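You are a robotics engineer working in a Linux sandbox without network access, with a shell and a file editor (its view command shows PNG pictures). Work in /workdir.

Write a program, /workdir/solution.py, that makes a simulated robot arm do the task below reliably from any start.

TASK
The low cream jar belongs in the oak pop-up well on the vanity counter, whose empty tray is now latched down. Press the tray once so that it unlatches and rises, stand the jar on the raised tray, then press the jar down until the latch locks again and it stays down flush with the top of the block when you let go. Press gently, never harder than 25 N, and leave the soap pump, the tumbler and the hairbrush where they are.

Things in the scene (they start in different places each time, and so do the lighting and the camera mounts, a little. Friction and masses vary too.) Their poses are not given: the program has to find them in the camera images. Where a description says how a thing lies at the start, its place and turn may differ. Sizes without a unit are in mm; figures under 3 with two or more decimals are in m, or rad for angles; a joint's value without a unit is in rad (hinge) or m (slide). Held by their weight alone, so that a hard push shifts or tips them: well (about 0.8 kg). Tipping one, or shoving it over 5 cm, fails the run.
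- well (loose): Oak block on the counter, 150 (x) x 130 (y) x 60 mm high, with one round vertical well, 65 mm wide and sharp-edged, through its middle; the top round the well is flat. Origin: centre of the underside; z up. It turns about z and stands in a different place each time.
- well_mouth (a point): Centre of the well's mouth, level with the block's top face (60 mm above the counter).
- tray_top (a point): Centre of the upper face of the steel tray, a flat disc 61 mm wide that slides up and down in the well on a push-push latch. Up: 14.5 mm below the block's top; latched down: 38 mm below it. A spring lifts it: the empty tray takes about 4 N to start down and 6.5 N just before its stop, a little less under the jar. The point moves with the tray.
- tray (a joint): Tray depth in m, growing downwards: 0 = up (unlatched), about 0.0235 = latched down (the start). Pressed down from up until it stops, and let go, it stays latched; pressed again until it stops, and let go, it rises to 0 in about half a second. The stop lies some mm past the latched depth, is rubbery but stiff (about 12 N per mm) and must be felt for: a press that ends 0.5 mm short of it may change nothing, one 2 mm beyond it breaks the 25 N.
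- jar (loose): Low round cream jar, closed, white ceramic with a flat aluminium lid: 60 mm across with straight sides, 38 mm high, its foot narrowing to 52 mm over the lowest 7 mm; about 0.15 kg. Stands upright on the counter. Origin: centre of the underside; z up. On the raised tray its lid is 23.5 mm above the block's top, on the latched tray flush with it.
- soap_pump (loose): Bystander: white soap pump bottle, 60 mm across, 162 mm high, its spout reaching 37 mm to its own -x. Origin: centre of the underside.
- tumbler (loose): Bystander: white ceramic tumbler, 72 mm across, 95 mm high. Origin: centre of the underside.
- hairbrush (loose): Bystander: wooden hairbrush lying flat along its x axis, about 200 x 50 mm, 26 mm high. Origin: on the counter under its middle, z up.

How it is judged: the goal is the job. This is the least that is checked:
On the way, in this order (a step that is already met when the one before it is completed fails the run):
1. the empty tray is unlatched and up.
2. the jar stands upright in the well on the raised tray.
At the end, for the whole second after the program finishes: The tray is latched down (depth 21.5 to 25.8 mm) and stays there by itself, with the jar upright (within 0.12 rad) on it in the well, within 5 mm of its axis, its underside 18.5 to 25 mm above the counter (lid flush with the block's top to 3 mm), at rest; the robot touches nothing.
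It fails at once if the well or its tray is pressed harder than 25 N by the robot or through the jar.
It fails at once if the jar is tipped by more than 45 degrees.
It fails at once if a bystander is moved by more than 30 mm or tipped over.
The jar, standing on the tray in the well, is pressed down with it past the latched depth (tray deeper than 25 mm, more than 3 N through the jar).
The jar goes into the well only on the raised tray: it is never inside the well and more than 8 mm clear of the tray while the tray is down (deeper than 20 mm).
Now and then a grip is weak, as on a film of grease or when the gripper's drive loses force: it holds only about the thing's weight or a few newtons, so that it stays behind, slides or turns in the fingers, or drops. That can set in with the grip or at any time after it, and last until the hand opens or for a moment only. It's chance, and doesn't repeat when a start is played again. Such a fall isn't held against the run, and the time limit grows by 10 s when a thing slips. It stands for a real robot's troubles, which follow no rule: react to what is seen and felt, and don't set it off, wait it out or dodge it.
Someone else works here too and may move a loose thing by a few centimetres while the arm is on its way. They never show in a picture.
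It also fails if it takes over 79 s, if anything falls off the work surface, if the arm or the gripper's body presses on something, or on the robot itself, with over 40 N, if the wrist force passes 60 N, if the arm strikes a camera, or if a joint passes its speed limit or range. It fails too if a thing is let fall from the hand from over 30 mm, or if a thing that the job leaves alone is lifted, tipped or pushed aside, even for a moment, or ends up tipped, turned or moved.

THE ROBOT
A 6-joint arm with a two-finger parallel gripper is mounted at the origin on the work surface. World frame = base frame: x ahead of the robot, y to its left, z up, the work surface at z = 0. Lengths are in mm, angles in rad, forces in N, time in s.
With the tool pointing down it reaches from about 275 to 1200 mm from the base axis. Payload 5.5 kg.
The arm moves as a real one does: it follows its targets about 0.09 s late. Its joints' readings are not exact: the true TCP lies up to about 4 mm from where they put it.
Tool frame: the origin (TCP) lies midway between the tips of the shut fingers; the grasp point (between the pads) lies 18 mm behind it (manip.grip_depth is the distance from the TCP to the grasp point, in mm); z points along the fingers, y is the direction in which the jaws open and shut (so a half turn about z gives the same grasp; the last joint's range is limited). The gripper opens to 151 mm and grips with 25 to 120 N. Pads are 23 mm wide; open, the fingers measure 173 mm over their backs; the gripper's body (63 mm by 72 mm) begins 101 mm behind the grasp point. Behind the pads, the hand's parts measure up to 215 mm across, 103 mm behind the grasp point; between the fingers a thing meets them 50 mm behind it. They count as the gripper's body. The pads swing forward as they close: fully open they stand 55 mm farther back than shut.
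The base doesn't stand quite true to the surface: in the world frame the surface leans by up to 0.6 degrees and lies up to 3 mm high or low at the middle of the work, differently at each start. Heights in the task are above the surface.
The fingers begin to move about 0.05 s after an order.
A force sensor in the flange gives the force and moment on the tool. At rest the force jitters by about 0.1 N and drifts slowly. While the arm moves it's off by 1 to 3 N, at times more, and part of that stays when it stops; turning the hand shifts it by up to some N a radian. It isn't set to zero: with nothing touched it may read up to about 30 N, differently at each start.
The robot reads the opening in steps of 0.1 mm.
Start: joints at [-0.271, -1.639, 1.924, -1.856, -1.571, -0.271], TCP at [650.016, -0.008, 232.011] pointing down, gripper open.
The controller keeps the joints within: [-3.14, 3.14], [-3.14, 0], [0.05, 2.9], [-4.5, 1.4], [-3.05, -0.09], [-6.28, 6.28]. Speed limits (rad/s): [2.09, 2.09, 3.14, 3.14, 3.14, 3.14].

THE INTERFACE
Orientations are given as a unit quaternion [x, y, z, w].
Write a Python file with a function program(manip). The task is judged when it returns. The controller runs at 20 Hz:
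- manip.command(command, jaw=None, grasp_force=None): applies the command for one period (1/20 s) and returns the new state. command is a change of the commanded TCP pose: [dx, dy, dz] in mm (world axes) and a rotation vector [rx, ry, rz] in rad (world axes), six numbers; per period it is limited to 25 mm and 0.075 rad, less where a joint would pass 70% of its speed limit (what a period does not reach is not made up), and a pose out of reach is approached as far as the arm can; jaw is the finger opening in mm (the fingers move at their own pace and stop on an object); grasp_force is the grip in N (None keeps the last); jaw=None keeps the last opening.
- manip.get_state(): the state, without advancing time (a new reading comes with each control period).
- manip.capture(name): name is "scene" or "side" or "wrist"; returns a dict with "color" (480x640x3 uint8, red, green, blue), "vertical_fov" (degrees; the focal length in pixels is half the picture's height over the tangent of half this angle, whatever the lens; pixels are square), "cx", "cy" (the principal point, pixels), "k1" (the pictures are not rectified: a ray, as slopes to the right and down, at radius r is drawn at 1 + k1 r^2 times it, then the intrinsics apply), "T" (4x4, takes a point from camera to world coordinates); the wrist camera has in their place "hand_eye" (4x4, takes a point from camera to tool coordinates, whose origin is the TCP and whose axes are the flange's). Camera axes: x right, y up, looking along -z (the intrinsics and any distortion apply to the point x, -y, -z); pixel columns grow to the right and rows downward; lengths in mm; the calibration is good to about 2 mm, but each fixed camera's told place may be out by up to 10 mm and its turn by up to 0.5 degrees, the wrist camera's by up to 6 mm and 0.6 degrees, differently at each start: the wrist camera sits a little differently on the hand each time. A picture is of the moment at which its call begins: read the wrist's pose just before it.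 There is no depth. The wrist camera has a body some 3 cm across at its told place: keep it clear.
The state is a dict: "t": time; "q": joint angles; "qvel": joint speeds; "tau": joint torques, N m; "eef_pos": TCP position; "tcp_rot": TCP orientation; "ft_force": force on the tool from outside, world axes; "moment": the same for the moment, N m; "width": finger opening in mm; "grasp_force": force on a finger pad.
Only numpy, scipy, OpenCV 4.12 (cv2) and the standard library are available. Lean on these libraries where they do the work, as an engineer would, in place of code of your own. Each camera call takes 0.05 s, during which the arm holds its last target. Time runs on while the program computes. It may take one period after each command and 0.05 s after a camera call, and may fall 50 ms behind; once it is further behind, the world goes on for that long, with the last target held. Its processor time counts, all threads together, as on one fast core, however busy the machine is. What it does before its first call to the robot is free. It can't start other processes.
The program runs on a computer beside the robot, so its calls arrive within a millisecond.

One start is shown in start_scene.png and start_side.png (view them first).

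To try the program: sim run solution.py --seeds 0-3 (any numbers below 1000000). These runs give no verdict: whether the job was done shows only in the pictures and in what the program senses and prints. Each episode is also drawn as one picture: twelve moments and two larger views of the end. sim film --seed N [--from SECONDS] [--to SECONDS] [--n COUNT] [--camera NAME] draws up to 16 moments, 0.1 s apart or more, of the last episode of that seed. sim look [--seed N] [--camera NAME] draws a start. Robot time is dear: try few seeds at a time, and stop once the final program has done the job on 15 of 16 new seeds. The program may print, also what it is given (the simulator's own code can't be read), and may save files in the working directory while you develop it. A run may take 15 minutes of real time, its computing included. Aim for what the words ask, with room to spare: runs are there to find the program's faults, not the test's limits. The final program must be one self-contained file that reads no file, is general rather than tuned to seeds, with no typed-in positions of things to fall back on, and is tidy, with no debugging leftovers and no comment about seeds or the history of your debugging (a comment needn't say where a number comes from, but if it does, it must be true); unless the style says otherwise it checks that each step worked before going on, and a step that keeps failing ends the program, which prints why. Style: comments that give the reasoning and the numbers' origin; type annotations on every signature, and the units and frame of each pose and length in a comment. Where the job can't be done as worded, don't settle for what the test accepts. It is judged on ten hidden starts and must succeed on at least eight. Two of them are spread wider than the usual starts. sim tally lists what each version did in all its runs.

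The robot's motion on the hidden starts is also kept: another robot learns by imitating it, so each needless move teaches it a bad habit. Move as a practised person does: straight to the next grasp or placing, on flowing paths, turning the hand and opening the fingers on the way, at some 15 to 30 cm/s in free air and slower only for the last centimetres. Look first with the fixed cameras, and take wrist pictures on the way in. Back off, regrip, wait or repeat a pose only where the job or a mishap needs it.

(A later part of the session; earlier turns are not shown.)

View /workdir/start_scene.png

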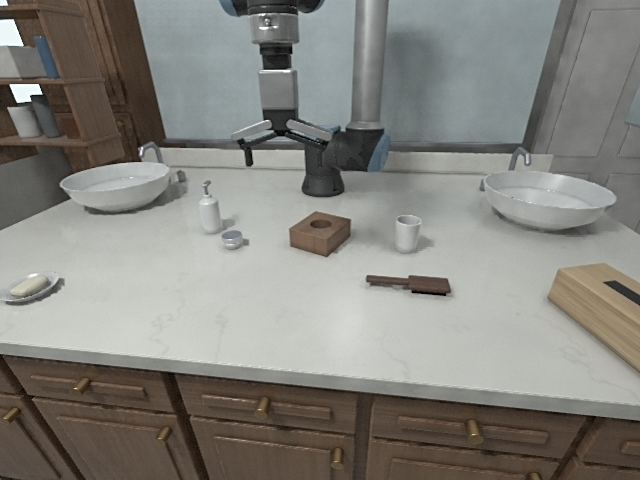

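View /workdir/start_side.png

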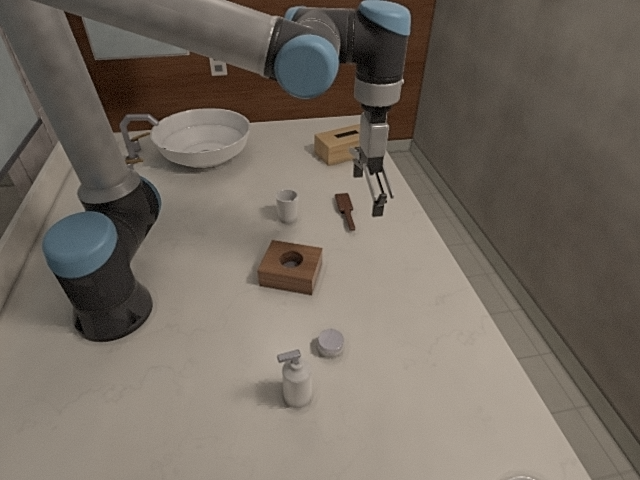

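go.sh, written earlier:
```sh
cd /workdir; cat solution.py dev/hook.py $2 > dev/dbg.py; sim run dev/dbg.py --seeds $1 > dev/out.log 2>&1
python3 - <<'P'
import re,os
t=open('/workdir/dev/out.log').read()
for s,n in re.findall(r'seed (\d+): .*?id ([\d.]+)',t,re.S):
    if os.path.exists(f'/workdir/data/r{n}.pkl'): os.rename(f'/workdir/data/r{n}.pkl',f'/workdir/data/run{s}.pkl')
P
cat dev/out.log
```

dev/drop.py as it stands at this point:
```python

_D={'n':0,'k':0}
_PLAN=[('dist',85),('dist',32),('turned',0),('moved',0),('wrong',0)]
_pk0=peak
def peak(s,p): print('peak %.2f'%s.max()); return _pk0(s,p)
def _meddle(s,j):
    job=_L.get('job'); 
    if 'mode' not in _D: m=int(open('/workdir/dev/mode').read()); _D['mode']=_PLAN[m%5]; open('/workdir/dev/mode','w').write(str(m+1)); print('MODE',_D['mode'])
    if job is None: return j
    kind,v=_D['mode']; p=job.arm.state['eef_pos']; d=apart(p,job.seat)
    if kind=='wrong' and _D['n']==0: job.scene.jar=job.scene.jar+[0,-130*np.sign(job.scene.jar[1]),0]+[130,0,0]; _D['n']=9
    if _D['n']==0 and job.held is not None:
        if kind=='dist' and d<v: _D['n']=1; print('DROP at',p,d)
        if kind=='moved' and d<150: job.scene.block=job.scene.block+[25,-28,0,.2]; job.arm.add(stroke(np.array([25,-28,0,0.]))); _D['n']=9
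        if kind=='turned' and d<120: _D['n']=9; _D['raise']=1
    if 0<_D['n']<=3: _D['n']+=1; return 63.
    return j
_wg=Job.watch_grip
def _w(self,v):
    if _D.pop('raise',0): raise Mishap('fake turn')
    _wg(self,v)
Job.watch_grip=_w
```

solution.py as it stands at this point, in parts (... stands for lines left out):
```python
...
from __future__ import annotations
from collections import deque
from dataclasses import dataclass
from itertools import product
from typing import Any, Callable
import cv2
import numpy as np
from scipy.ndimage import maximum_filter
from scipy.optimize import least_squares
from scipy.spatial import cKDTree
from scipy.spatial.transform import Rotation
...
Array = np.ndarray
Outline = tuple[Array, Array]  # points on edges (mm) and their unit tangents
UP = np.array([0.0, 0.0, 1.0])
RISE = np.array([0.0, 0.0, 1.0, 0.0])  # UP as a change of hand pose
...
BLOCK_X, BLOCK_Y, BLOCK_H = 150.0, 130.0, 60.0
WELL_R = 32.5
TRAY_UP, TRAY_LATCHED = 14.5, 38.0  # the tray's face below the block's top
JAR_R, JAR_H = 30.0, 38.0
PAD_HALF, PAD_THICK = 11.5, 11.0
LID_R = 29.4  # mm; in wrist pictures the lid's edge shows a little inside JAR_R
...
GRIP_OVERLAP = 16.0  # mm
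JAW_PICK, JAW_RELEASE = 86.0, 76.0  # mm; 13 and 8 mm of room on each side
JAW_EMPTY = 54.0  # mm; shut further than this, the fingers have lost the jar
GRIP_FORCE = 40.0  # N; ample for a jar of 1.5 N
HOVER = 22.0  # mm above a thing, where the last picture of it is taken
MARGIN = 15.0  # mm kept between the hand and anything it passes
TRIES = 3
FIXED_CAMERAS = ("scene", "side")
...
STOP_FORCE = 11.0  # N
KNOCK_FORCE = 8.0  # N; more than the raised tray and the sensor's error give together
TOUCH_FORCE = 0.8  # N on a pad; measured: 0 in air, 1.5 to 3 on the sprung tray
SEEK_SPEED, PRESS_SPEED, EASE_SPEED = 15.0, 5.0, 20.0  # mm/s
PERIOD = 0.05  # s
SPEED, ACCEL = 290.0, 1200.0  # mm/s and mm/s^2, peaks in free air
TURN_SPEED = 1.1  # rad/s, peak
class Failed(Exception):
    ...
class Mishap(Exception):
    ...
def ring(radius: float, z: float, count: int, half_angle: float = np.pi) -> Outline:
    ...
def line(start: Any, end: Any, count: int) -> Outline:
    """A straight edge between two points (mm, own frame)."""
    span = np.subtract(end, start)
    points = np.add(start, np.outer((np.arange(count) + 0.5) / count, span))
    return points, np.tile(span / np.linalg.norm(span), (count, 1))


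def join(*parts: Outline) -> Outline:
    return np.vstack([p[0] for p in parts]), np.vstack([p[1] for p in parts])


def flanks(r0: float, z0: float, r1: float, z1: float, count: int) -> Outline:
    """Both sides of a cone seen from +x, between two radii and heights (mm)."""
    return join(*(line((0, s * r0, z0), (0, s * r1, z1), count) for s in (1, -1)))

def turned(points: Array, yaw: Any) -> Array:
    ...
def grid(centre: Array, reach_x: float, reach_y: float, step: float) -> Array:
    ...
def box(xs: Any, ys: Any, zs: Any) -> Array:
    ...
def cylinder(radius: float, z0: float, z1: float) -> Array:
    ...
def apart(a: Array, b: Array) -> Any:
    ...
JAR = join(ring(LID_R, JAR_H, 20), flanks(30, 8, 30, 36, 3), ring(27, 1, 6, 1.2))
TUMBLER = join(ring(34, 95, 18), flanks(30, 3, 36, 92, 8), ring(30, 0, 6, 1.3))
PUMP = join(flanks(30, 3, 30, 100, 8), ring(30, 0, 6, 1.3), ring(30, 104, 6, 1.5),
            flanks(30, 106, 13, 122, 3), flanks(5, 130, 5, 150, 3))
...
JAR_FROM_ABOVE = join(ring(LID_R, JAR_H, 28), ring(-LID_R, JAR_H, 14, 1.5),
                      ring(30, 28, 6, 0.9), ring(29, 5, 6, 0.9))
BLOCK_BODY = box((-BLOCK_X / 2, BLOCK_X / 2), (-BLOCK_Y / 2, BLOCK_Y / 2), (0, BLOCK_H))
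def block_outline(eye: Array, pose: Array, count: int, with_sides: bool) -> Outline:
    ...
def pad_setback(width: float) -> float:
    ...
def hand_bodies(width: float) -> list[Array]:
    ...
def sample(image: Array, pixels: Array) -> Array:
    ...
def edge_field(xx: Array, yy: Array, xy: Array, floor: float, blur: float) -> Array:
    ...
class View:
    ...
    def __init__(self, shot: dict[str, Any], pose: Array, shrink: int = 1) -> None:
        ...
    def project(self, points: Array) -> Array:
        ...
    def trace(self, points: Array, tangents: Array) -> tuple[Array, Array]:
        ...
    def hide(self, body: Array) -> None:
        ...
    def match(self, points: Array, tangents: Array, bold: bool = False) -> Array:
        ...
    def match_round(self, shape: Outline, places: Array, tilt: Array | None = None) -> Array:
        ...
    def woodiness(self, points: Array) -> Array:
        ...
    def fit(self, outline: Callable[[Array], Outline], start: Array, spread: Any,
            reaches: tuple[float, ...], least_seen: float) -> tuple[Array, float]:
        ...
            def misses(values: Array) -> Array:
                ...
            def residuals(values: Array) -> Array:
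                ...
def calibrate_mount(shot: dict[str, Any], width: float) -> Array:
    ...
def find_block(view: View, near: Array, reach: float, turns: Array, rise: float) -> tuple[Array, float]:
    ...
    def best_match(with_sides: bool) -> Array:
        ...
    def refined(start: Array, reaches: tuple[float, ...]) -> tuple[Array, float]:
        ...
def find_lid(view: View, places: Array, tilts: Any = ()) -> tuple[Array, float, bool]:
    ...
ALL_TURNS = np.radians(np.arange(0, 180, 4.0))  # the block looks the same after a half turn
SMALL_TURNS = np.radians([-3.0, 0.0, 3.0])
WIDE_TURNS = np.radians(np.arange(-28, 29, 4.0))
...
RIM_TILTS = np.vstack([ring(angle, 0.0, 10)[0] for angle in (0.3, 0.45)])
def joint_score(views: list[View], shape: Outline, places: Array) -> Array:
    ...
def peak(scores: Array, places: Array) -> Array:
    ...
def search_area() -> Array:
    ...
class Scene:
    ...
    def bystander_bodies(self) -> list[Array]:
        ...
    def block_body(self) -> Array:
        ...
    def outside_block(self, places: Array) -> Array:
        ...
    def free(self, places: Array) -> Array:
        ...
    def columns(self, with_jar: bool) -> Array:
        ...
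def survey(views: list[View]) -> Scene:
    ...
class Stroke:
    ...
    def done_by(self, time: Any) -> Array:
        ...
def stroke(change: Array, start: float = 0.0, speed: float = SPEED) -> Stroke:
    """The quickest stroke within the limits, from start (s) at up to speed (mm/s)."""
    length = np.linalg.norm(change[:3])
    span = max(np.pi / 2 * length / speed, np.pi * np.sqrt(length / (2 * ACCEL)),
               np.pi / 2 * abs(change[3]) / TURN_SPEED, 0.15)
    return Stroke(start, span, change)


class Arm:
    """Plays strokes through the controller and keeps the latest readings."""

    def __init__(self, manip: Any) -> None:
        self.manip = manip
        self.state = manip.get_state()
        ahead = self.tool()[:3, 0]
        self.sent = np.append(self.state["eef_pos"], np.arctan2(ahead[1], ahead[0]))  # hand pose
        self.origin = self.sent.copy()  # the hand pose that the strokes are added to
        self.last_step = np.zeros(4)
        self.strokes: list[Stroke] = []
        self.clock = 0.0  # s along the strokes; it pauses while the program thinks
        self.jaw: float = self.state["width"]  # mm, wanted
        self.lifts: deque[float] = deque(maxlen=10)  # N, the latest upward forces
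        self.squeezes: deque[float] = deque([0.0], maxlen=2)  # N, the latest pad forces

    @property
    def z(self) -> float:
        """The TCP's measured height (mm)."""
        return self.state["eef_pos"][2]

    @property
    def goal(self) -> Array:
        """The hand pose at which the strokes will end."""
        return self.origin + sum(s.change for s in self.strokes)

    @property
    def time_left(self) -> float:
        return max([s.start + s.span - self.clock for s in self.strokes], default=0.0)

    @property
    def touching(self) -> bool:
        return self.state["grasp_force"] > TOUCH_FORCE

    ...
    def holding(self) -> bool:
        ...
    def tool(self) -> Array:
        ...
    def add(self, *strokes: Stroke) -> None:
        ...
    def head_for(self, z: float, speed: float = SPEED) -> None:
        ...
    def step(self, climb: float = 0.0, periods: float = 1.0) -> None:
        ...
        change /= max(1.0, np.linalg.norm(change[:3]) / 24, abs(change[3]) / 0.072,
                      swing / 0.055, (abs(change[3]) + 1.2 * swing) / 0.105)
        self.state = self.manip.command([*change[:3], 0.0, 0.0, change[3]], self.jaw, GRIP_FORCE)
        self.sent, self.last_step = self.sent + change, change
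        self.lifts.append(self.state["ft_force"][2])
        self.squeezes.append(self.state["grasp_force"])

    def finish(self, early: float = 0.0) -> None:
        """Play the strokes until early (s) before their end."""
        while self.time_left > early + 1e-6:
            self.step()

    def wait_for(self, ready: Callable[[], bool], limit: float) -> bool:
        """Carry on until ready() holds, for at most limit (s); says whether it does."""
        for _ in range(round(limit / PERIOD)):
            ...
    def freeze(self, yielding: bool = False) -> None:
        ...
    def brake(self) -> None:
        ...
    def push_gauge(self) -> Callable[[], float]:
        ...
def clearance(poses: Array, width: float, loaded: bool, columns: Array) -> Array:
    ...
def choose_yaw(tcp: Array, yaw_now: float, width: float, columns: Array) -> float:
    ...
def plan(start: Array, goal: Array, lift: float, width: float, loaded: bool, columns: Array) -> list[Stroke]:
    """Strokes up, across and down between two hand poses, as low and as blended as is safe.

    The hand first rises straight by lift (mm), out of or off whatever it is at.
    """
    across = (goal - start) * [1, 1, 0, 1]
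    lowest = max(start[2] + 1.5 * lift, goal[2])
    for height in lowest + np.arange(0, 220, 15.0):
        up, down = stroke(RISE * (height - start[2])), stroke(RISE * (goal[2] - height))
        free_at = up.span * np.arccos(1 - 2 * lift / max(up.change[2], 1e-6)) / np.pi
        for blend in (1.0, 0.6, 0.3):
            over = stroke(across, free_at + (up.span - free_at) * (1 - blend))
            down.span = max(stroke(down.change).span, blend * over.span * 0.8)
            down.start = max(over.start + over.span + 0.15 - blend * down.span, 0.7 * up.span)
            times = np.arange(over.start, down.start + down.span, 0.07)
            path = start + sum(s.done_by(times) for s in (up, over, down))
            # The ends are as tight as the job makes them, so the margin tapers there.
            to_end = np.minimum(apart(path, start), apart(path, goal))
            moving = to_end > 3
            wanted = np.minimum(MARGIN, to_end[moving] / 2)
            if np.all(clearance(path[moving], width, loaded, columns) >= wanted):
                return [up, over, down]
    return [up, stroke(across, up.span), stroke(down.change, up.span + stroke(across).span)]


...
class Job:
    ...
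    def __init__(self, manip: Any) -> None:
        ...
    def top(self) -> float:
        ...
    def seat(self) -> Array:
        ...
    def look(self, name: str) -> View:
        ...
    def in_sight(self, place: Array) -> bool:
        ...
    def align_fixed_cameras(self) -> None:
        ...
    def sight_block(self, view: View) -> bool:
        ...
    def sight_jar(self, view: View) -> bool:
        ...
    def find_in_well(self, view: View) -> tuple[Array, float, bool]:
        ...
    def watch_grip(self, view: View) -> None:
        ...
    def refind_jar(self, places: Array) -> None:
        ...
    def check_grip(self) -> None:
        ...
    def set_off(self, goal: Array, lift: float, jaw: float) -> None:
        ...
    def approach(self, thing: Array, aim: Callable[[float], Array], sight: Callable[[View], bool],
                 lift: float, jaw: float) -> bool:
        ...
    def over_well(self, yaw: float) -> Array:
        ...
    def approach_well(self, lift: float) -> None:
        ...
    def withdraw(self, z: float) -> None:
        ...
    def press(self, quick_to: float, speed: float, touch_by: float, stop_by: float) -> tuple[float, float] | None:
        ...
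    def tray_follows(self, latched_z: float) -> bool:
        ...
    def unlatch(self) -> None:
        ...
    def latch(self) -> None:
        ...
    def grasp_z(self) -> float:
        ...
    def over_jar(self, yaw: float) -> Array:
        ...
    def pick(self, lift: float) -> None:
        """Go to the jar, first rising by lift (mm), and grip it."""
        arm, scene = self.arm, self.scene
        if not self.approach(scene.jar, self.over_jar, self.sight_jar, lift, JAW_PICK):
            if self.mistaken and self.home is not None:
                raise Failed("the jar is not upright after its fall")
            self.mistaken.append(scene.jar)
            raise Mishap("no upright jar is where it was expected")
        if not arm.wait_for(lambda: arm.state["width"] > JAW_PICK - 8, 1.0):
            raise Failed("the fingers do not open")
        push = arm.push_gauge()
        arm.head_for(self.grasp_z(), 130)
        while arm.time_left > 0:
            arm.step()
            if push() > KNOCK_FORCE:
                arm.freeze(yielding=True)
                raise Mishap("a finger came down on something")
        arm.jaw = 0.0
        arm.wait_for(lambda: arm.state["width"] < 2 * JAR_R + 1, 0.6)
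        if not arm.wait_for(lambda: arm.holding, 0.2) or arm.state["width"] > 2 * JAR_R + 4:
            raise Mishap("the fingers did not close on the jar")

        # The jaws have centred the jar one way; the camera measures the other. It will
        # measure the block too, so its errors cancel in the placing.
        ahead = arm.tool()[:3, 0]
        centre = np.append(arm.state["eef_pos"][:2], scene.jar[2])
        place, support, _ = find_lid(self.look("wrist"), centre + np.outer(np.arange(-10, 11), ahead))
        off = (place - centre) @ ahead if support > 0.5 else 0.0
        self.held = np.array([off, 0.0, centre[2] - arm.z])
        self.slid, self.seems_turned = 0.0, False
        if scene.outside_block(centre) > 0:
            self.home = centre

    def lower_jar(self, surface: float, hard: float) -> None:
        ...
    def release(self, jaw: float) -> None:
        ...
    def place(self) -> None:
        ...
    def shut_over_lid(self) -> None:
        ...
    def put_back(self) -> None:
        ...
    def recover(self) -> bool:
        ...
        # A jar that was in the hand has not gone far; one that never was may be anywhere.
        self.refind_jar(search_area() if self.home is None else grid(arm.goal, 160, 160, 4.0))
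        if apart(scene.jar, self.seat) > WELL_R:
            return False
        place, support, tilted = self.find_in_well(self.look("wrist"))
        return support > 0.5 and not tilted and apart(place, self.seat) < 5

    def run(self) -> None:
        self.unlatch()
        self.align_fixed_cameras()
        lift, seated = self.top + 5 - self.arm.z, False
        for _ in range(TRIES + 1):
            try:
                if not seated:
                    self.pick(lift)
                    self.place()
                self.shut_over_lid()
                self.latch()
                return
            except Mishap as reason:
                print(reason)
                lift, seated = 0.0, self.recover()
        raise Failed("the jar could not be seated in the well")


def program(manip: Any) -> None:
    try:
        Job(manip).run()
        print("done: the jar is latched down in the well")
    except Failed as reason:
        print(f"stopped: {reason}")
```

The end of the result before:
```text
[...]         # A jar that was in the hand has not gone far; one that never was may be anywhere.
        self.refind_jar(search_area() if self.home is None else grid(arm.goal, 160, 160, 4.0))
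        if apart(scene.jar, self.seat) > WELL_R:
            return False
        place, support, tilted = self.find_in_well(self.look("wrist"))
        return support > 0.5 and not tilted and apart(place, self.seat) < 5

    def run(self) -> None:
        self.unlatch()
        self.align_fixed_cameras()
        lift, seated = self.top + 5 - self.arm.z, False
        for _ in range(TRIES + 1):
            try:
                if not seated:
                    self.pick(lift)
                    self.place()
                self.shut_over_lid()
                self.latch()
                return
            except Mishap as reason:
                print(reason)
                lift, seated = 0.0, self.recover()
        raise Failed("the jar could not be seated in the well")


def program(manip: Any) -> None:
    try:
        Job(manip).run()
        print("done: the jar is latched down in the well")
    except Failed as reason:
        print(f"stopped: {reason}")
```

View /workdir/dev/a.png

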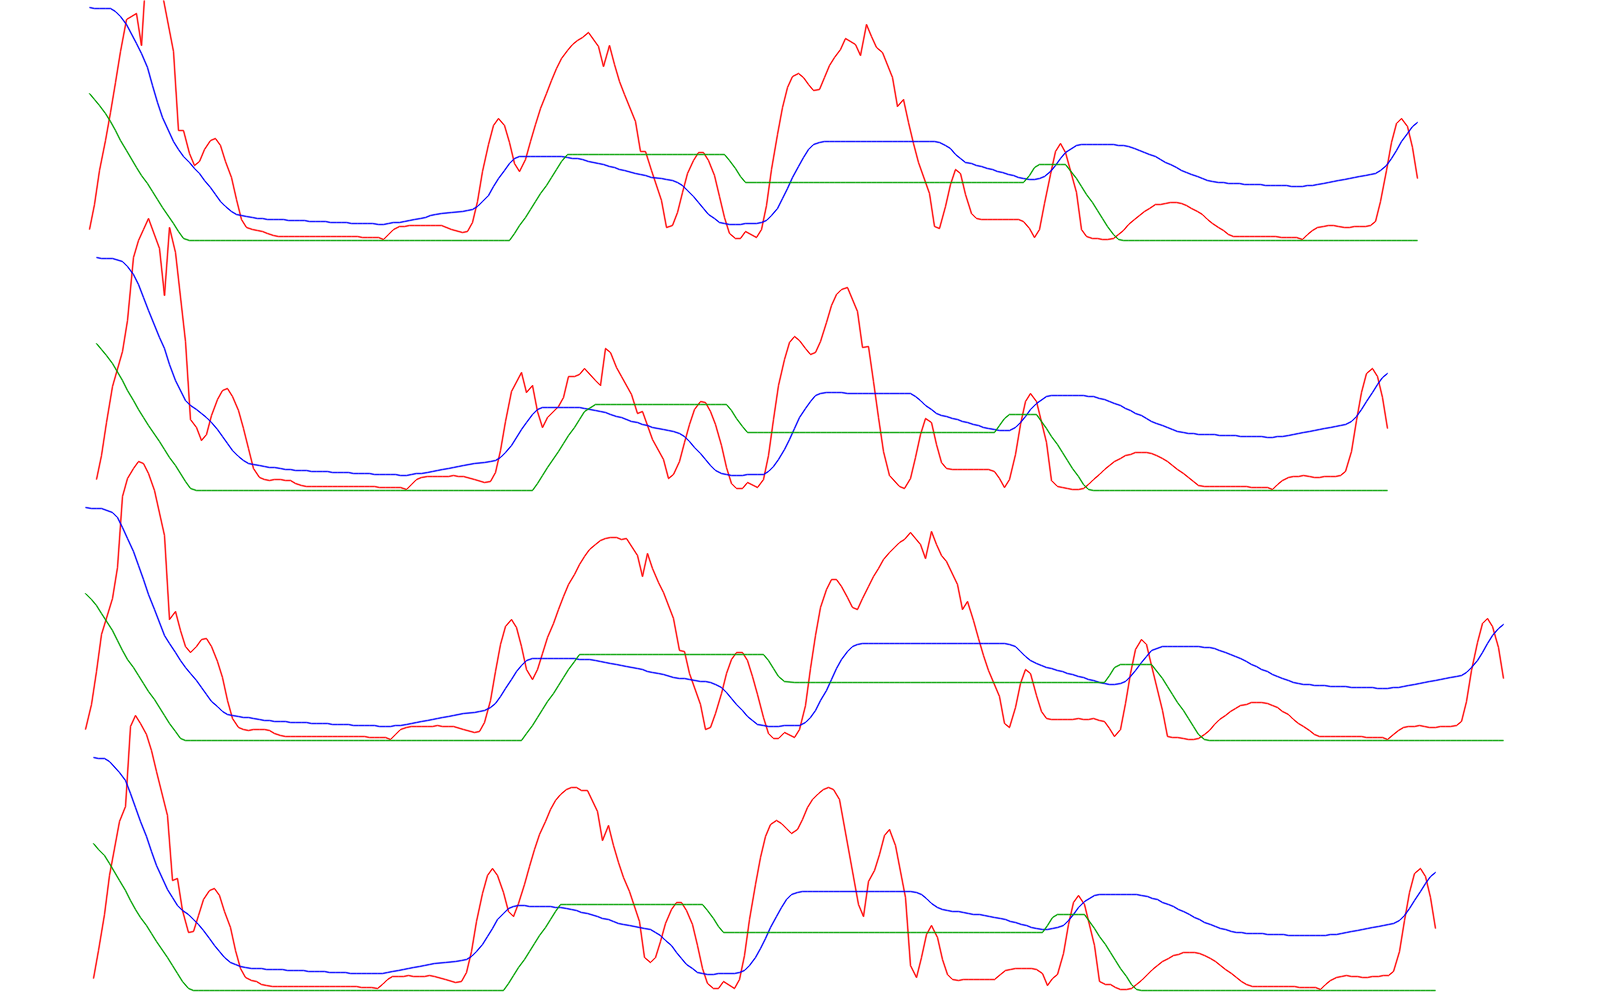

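```bash
cd /workdir; export OMP_NUM_THREADS=1; python3 - <<'E'
s=open('solution.py').read()
def rep(a,b):
    global s
    assert s.count(a)==1,(a,s.count(a)); s=s.replace(a,b)
rep('''            times = np.arange(over.start, down.start + down.span, 0.07)
''','''            times = np.arange(0, down.start + down.span, PERIOD)
''')
rep('''                return [up, over, down]
''','''                # Blended strokes add their speeds; slow them all so that the sum keeps to the limit.
                slow = max(1.0, np.linalg.norm(np.diff(path[:, :3], axis=0), axis=1).max() / PERIOD / SPEED)
                return [Stroke(s.start * slow, s.span * slow, s.change) for s in (up, over, down)]
''')
rep('''    def finish(self, early: float = 0.0) -> None:
        """Play the strokes until early (s) before their end."""
        while self.time_left > early + 1e-6:''','''    def finish(self) -> None:
        """Play the strokes to their end."""
        while self.time_left > 0:''')
rep('''    def time_left(self) -> float:
''','''    def time_left(self) -> float:
        """Time (s) until the last stroke ends."""
''')
rep('''    def touching(self) -> bool:
''','''    def touching(self) -> bool:
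        """Whether the shut fingertips press on something. The pads' reading does not drift."""
''')
rep('''def join(*parts: Outline) -> Outline:
''','''def join(*parts: Outline) -> Outline:
    """Several outlines in one frame as one."""
''')
rep('''    def run(self) -> None:
''','''    def run(self) -> None:
        """Do the whole task, picking the jar up again after each mishap."""
''')
rep('''def program(manip: Any) -> None:
''','''def program(manip: Any) -> None:
    """Entry point: does the task, or prints why it could not."""
''')
rep("        if scene.outside_block(centre) > 0:","        if self.home is None or scene.outside_block(centre) > 0:")
open('solution.py','w').write(s)
E
cat > dev/t13.py <<'E'
import sys,time; sys.path.insert(0,'.')
from solution import *
rng=np.random.default_rng(1); out=[]
while len(out)<400:
    b=np.array([rng.uniform(400,660),rng.uniform(-100,200),0,rng.uniform(0,3)])
    j,p,t=(np.array([rng.uniform(360,740),rng.uniform(-420,480),0]) for _ in range(3))
    if rng.random()<.7: p=j+turned(np.array([[rng.uniform(90,130),0,0]]),rng.uniform(0,7))[0]
    if min(apart(j,p),apart(j,t),apart(p,t))<90 or min(apart(b,x) for x in (j,p,t))<150: continue
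    sc=Scene(b,j,p,t,np.empty((0,3))); C=sc.columns(False)
    y=choose_yaw(j+UP*16,0,86,C); room=clearance(np.array([[*j[:2],16,y]]),86,False,C)[0]
    r=[room]
    t0=time.process_time()
    for a,g,l,w,ld in (([*b[:2],29,0],[*j[:2],60,y],36,86,False),([*j[:2],16,y],[*b[:2],98,y],12,58,True)):
        S=plan(np.array(a),np.array(g),l,w,ld,sc.columns(not ld)); T=max(s.start+s.span for s in S)
        r+=[a[2]+S[0].change[2],T]
    out.append(r+[time.process_time()-t0])
o=np.array(out); print(np.percentile(o,[0,5,50,80,90,95,99,100],axis=0).round(2))
E
python3 dev/t13.py
cat > dev/drop.py <<'E'

_D={'n':0}
def _meddle(s,j):
    job=_L.get('job'); 
    if 'mode' not in _D: m=int(open('/workdir/dev/mode').read()); _D['mode']=['lean','rim'][m%2]; open('/workdir/dev/mode','w').write(str(m+1)); print('MODE',_D['mode'])
    if _D['mode']=='lean' and _D['n']==9 and job.held is not None and job.arm.z+job.held[2]<job.top+5 and job.arm.time_left<.1: _D['n']=1
    if 0<_D['n']<=3: _D['n']+=1; return 63.
    return j
_lj=Job.lower_jar
def _l(self,*a):
    if _D['n']==0: _D['n']=9; self.arm.add(stroke(np.array([12.,8,0,0])))
    _lj(self,*a)
Job.lower_jar=_l
E
echo 0 > dev/mode; for s in 20 21; do bash dev/go.sh $s dev/drop.py > /tmp/o$s;  grep -v "sight_b\|tray_fol\|approach" /tmp/o$s | cut -c1-150; done
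```

```text
[[-2.5000e+00  8.3000e+01  1.2500e+00  9.8000e+01  1.2100e+00  0.0000e+00]
 [ 1.0390e+01  8.3000e+01  1.4000e+00  9.8000e+01  1.3700e+00  0.0000e+00]
 [ 2.5820e+01  8.3000e+01  2.3000e+00  9.8000e+01  2.1900e+00  0.0000e+00]
 [ 4.0010e+01  1.2800e+02  3.0400e+00  2.0300e+02  3.0800e+00  1.0000e-02]
 [ 8.5560e+01  1.7300e+02  3.5400e+00  2.0300e+02  3.5600e+00  1.0000e-02]
 [ 1.5638e+02  1.7300e+02  3.8000e+00  2.0300e+02  3.8400e+00  1.0000e-02]
 [ 2.8191e+02  1.7300e+02  4.2100e+00  2.0300e+02  4.2500e+00  1.0000e-02]
 [ 4.2561e+02  1.7300e+02  4.3100e+00  2.0300e+02  4.3700e+00  1.0000e-02]]
seed 20: ran (21.57 s, 0.62 s of it while the program computed)
  peaks (forces smoothed over 0.04 s; joint_speed as a share of its limit): {'wrist_N': 16.39, 'joint_speed': 0.4}; upsets: ['jar was moved 26 mm at 1
  printed:
    MODE lean
    2.22-4.27 press [21.1 15.2]  yaw 0
    0.00-4.87 unlatch None (np.float64(59.12845408851628), array([  83.2,  -19.9, -222.1])) yaw 0
    4.87-5.07 align_fixed_cameras None (array([ 408.9, -207.7,   -0.9]), array([ 590.9, -253.2,   -0.9]), array([499.9, 286.3,  -0.9])) yaw 0
      6.12 sight_jar True [ 406.2 -172.1   -0.9] tcp [ 421.  -109.2   78.7] .97/-0.9 s0.99/-0.9 s0.99/-0.9 s0.61/28.6 23ms
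      6.52 sight_jar True [ 382.7 -192.5   -0.9] tcp [ 408.5 -174.4   64.8]  s1.00/29.1 15ms
      6.77 sight_jar True [ 382.7 -192.6   -0.9] tcp [ 397.5 -179.6   59.5]  s1.00/29.1 16ms
    5.07-7.67 pick None [  0.2   0.  -16.4] yaw 0
      8.42 watch_grip None 0.0 tcp [ 401.6 -119.5   97.6]  s1.00/29.2 s0.97/29.0 8ms
      8.77 watch_grip None 0.0 tcp [424.8 -25.7  97.4]  s0.91/29.1 3ms
      9.02 watch_grip None 0.0 tcp [435.1  15.2  97.4]  s0.97/29.4 7ms
    9.72 place raised Mishap("the jar caught on the well's rim")
    the jar caught on the well's rim
    9.87-11.97 put_back None  yaw 0
    12.47-12.57 refind_jar None [ 382.7 -192.8   -0.9] yaw 0
    9.72-12.57 recover False  yaw 0
      12.77 sight_jar True [ 382.2 -191.3   -0.9] tcp [ 382.7 -192.8   59.2]  s1.00/29.1 16ms
    12.57-13.67 pick None [  0.1   0.  -16.4] yaw 0
      14.42 watch_grip None 0.0 tcp [ 401.5 -118.1   97.6]  s1.00/29.2 s0.97/29.1 7ms
      14.77 watch_grip None 0.0 tcp [425.9 -23.5  97.4]  s0.88/29.4 4ms
      15.02 watch_grip None 0.0 tcp [436.9  17.7  97.4]  s1.00/29.6 8ms
    13.67-16.52 place None -1.0221942816162368 yaw 0
    16.52-17.27 shut_over_lid None  yaw 0
    17.27-19.12 press [82.4 53.1]  yaw 0
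    17.27-20.27 latch None  yaw 0
    done: the jar is latched down in the well
    id 1356.3404
seed 20 drawn, picture: /workdir/pics/film_53_20.png
1 run
seed 21: ran (22.31 s, 0.61 s of it while the program computed)
  peaks (forces smoothed over 0.04 s; joint_speed as a share of its limit): {'wrist_N': 14.71, 'joint_speed': 0.23}
  printed:
    MODE rim
    1.61-3.66 press [21.2 15.4]  yaw 0
    0.00-4.26 unlatch None (np.float64(59.19811553460464), array([  80.9,  -20.5, -222.3])) yaw 0
    4.26-4.46 align_fixed_cameras None (array([ 657.8, -271.6,   -0.8]), array([ 469.3, -291.1,   -0.8]), array([469.3, 339.4,  -0.8])) yaw 0
      5.71 sight_jar True [ 654.7 -271.2   -0.8] tcp [ 649.4 -188.8   75. ] .86/-0.8 s0.97/-0.8 s0.96/-0.8 s0.80/29.8 16ms
      6.11 sight_jar True [ 654.9 -270.1   -0.8] tcp [ 655.1 -264.6   62.9]  s0.85/29.7 16ms
    4.46-7.01 pick None [ -0.5   0.  -16.4] yaw 0
      7.96 watch_grip None 0.0 tcp [ 644.1 -149.3   97.5]  s0.70/29.8 s1.00/29.6 4ms
      8.31 watch_grip None 0.0 tcp [636.  -56.3  97.5]  s0.88/29.8 8ms
      8.56 watch_grip None 0.0 tcp [632.7 -17.4  97.5]  s0.94/29.4 4ms
    9.36 place raised Mishap("the jar caught on the well's rim")
    the jar caught on the well's rim
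    9.51-12.46 put_back None  yaw 0
    13.01-13.11 refind_jar None [ 655.7 -270.4   -0.8] yaw 0
    9.36-13.11 recover False  yaw 0
      13.31 sight_jar True [ 656.2 -270.5   -0.8] tcp [ 655.7 -270.4   59.2]  s0.80/29.6 20ms
    13.11-14.21 pick None [ -0.8   0.  -16.4] yaw 0
      15.16 watch_grip None 0.0 tcp [ 645.  -149.8   97.5]  s0.82/29.4 s0.97/29.8 3ms
      15.51 watch_grip None 0.0 tcp [636.5 -56.7  97.5]  s0.79/29.8 7ms
      15.76 watch_grip None 0.0 tcp [633.  -17.6  97.5]  s0.94/29.6 7ms
    14.21-17.26 place None -0.9733445688592468 yaw 0
    17.26-18.01 shut_over_lid None  yaw 0
    18.01-19.86 press [82.4 53.4]  yaw 0
    18.01-21.01 latch None  yaw 0
    done: the jar is latched down in the well
    id 1352.3579
seed 21 drawn, picture: /workdir/pics/film_54_21.png
1 run
```

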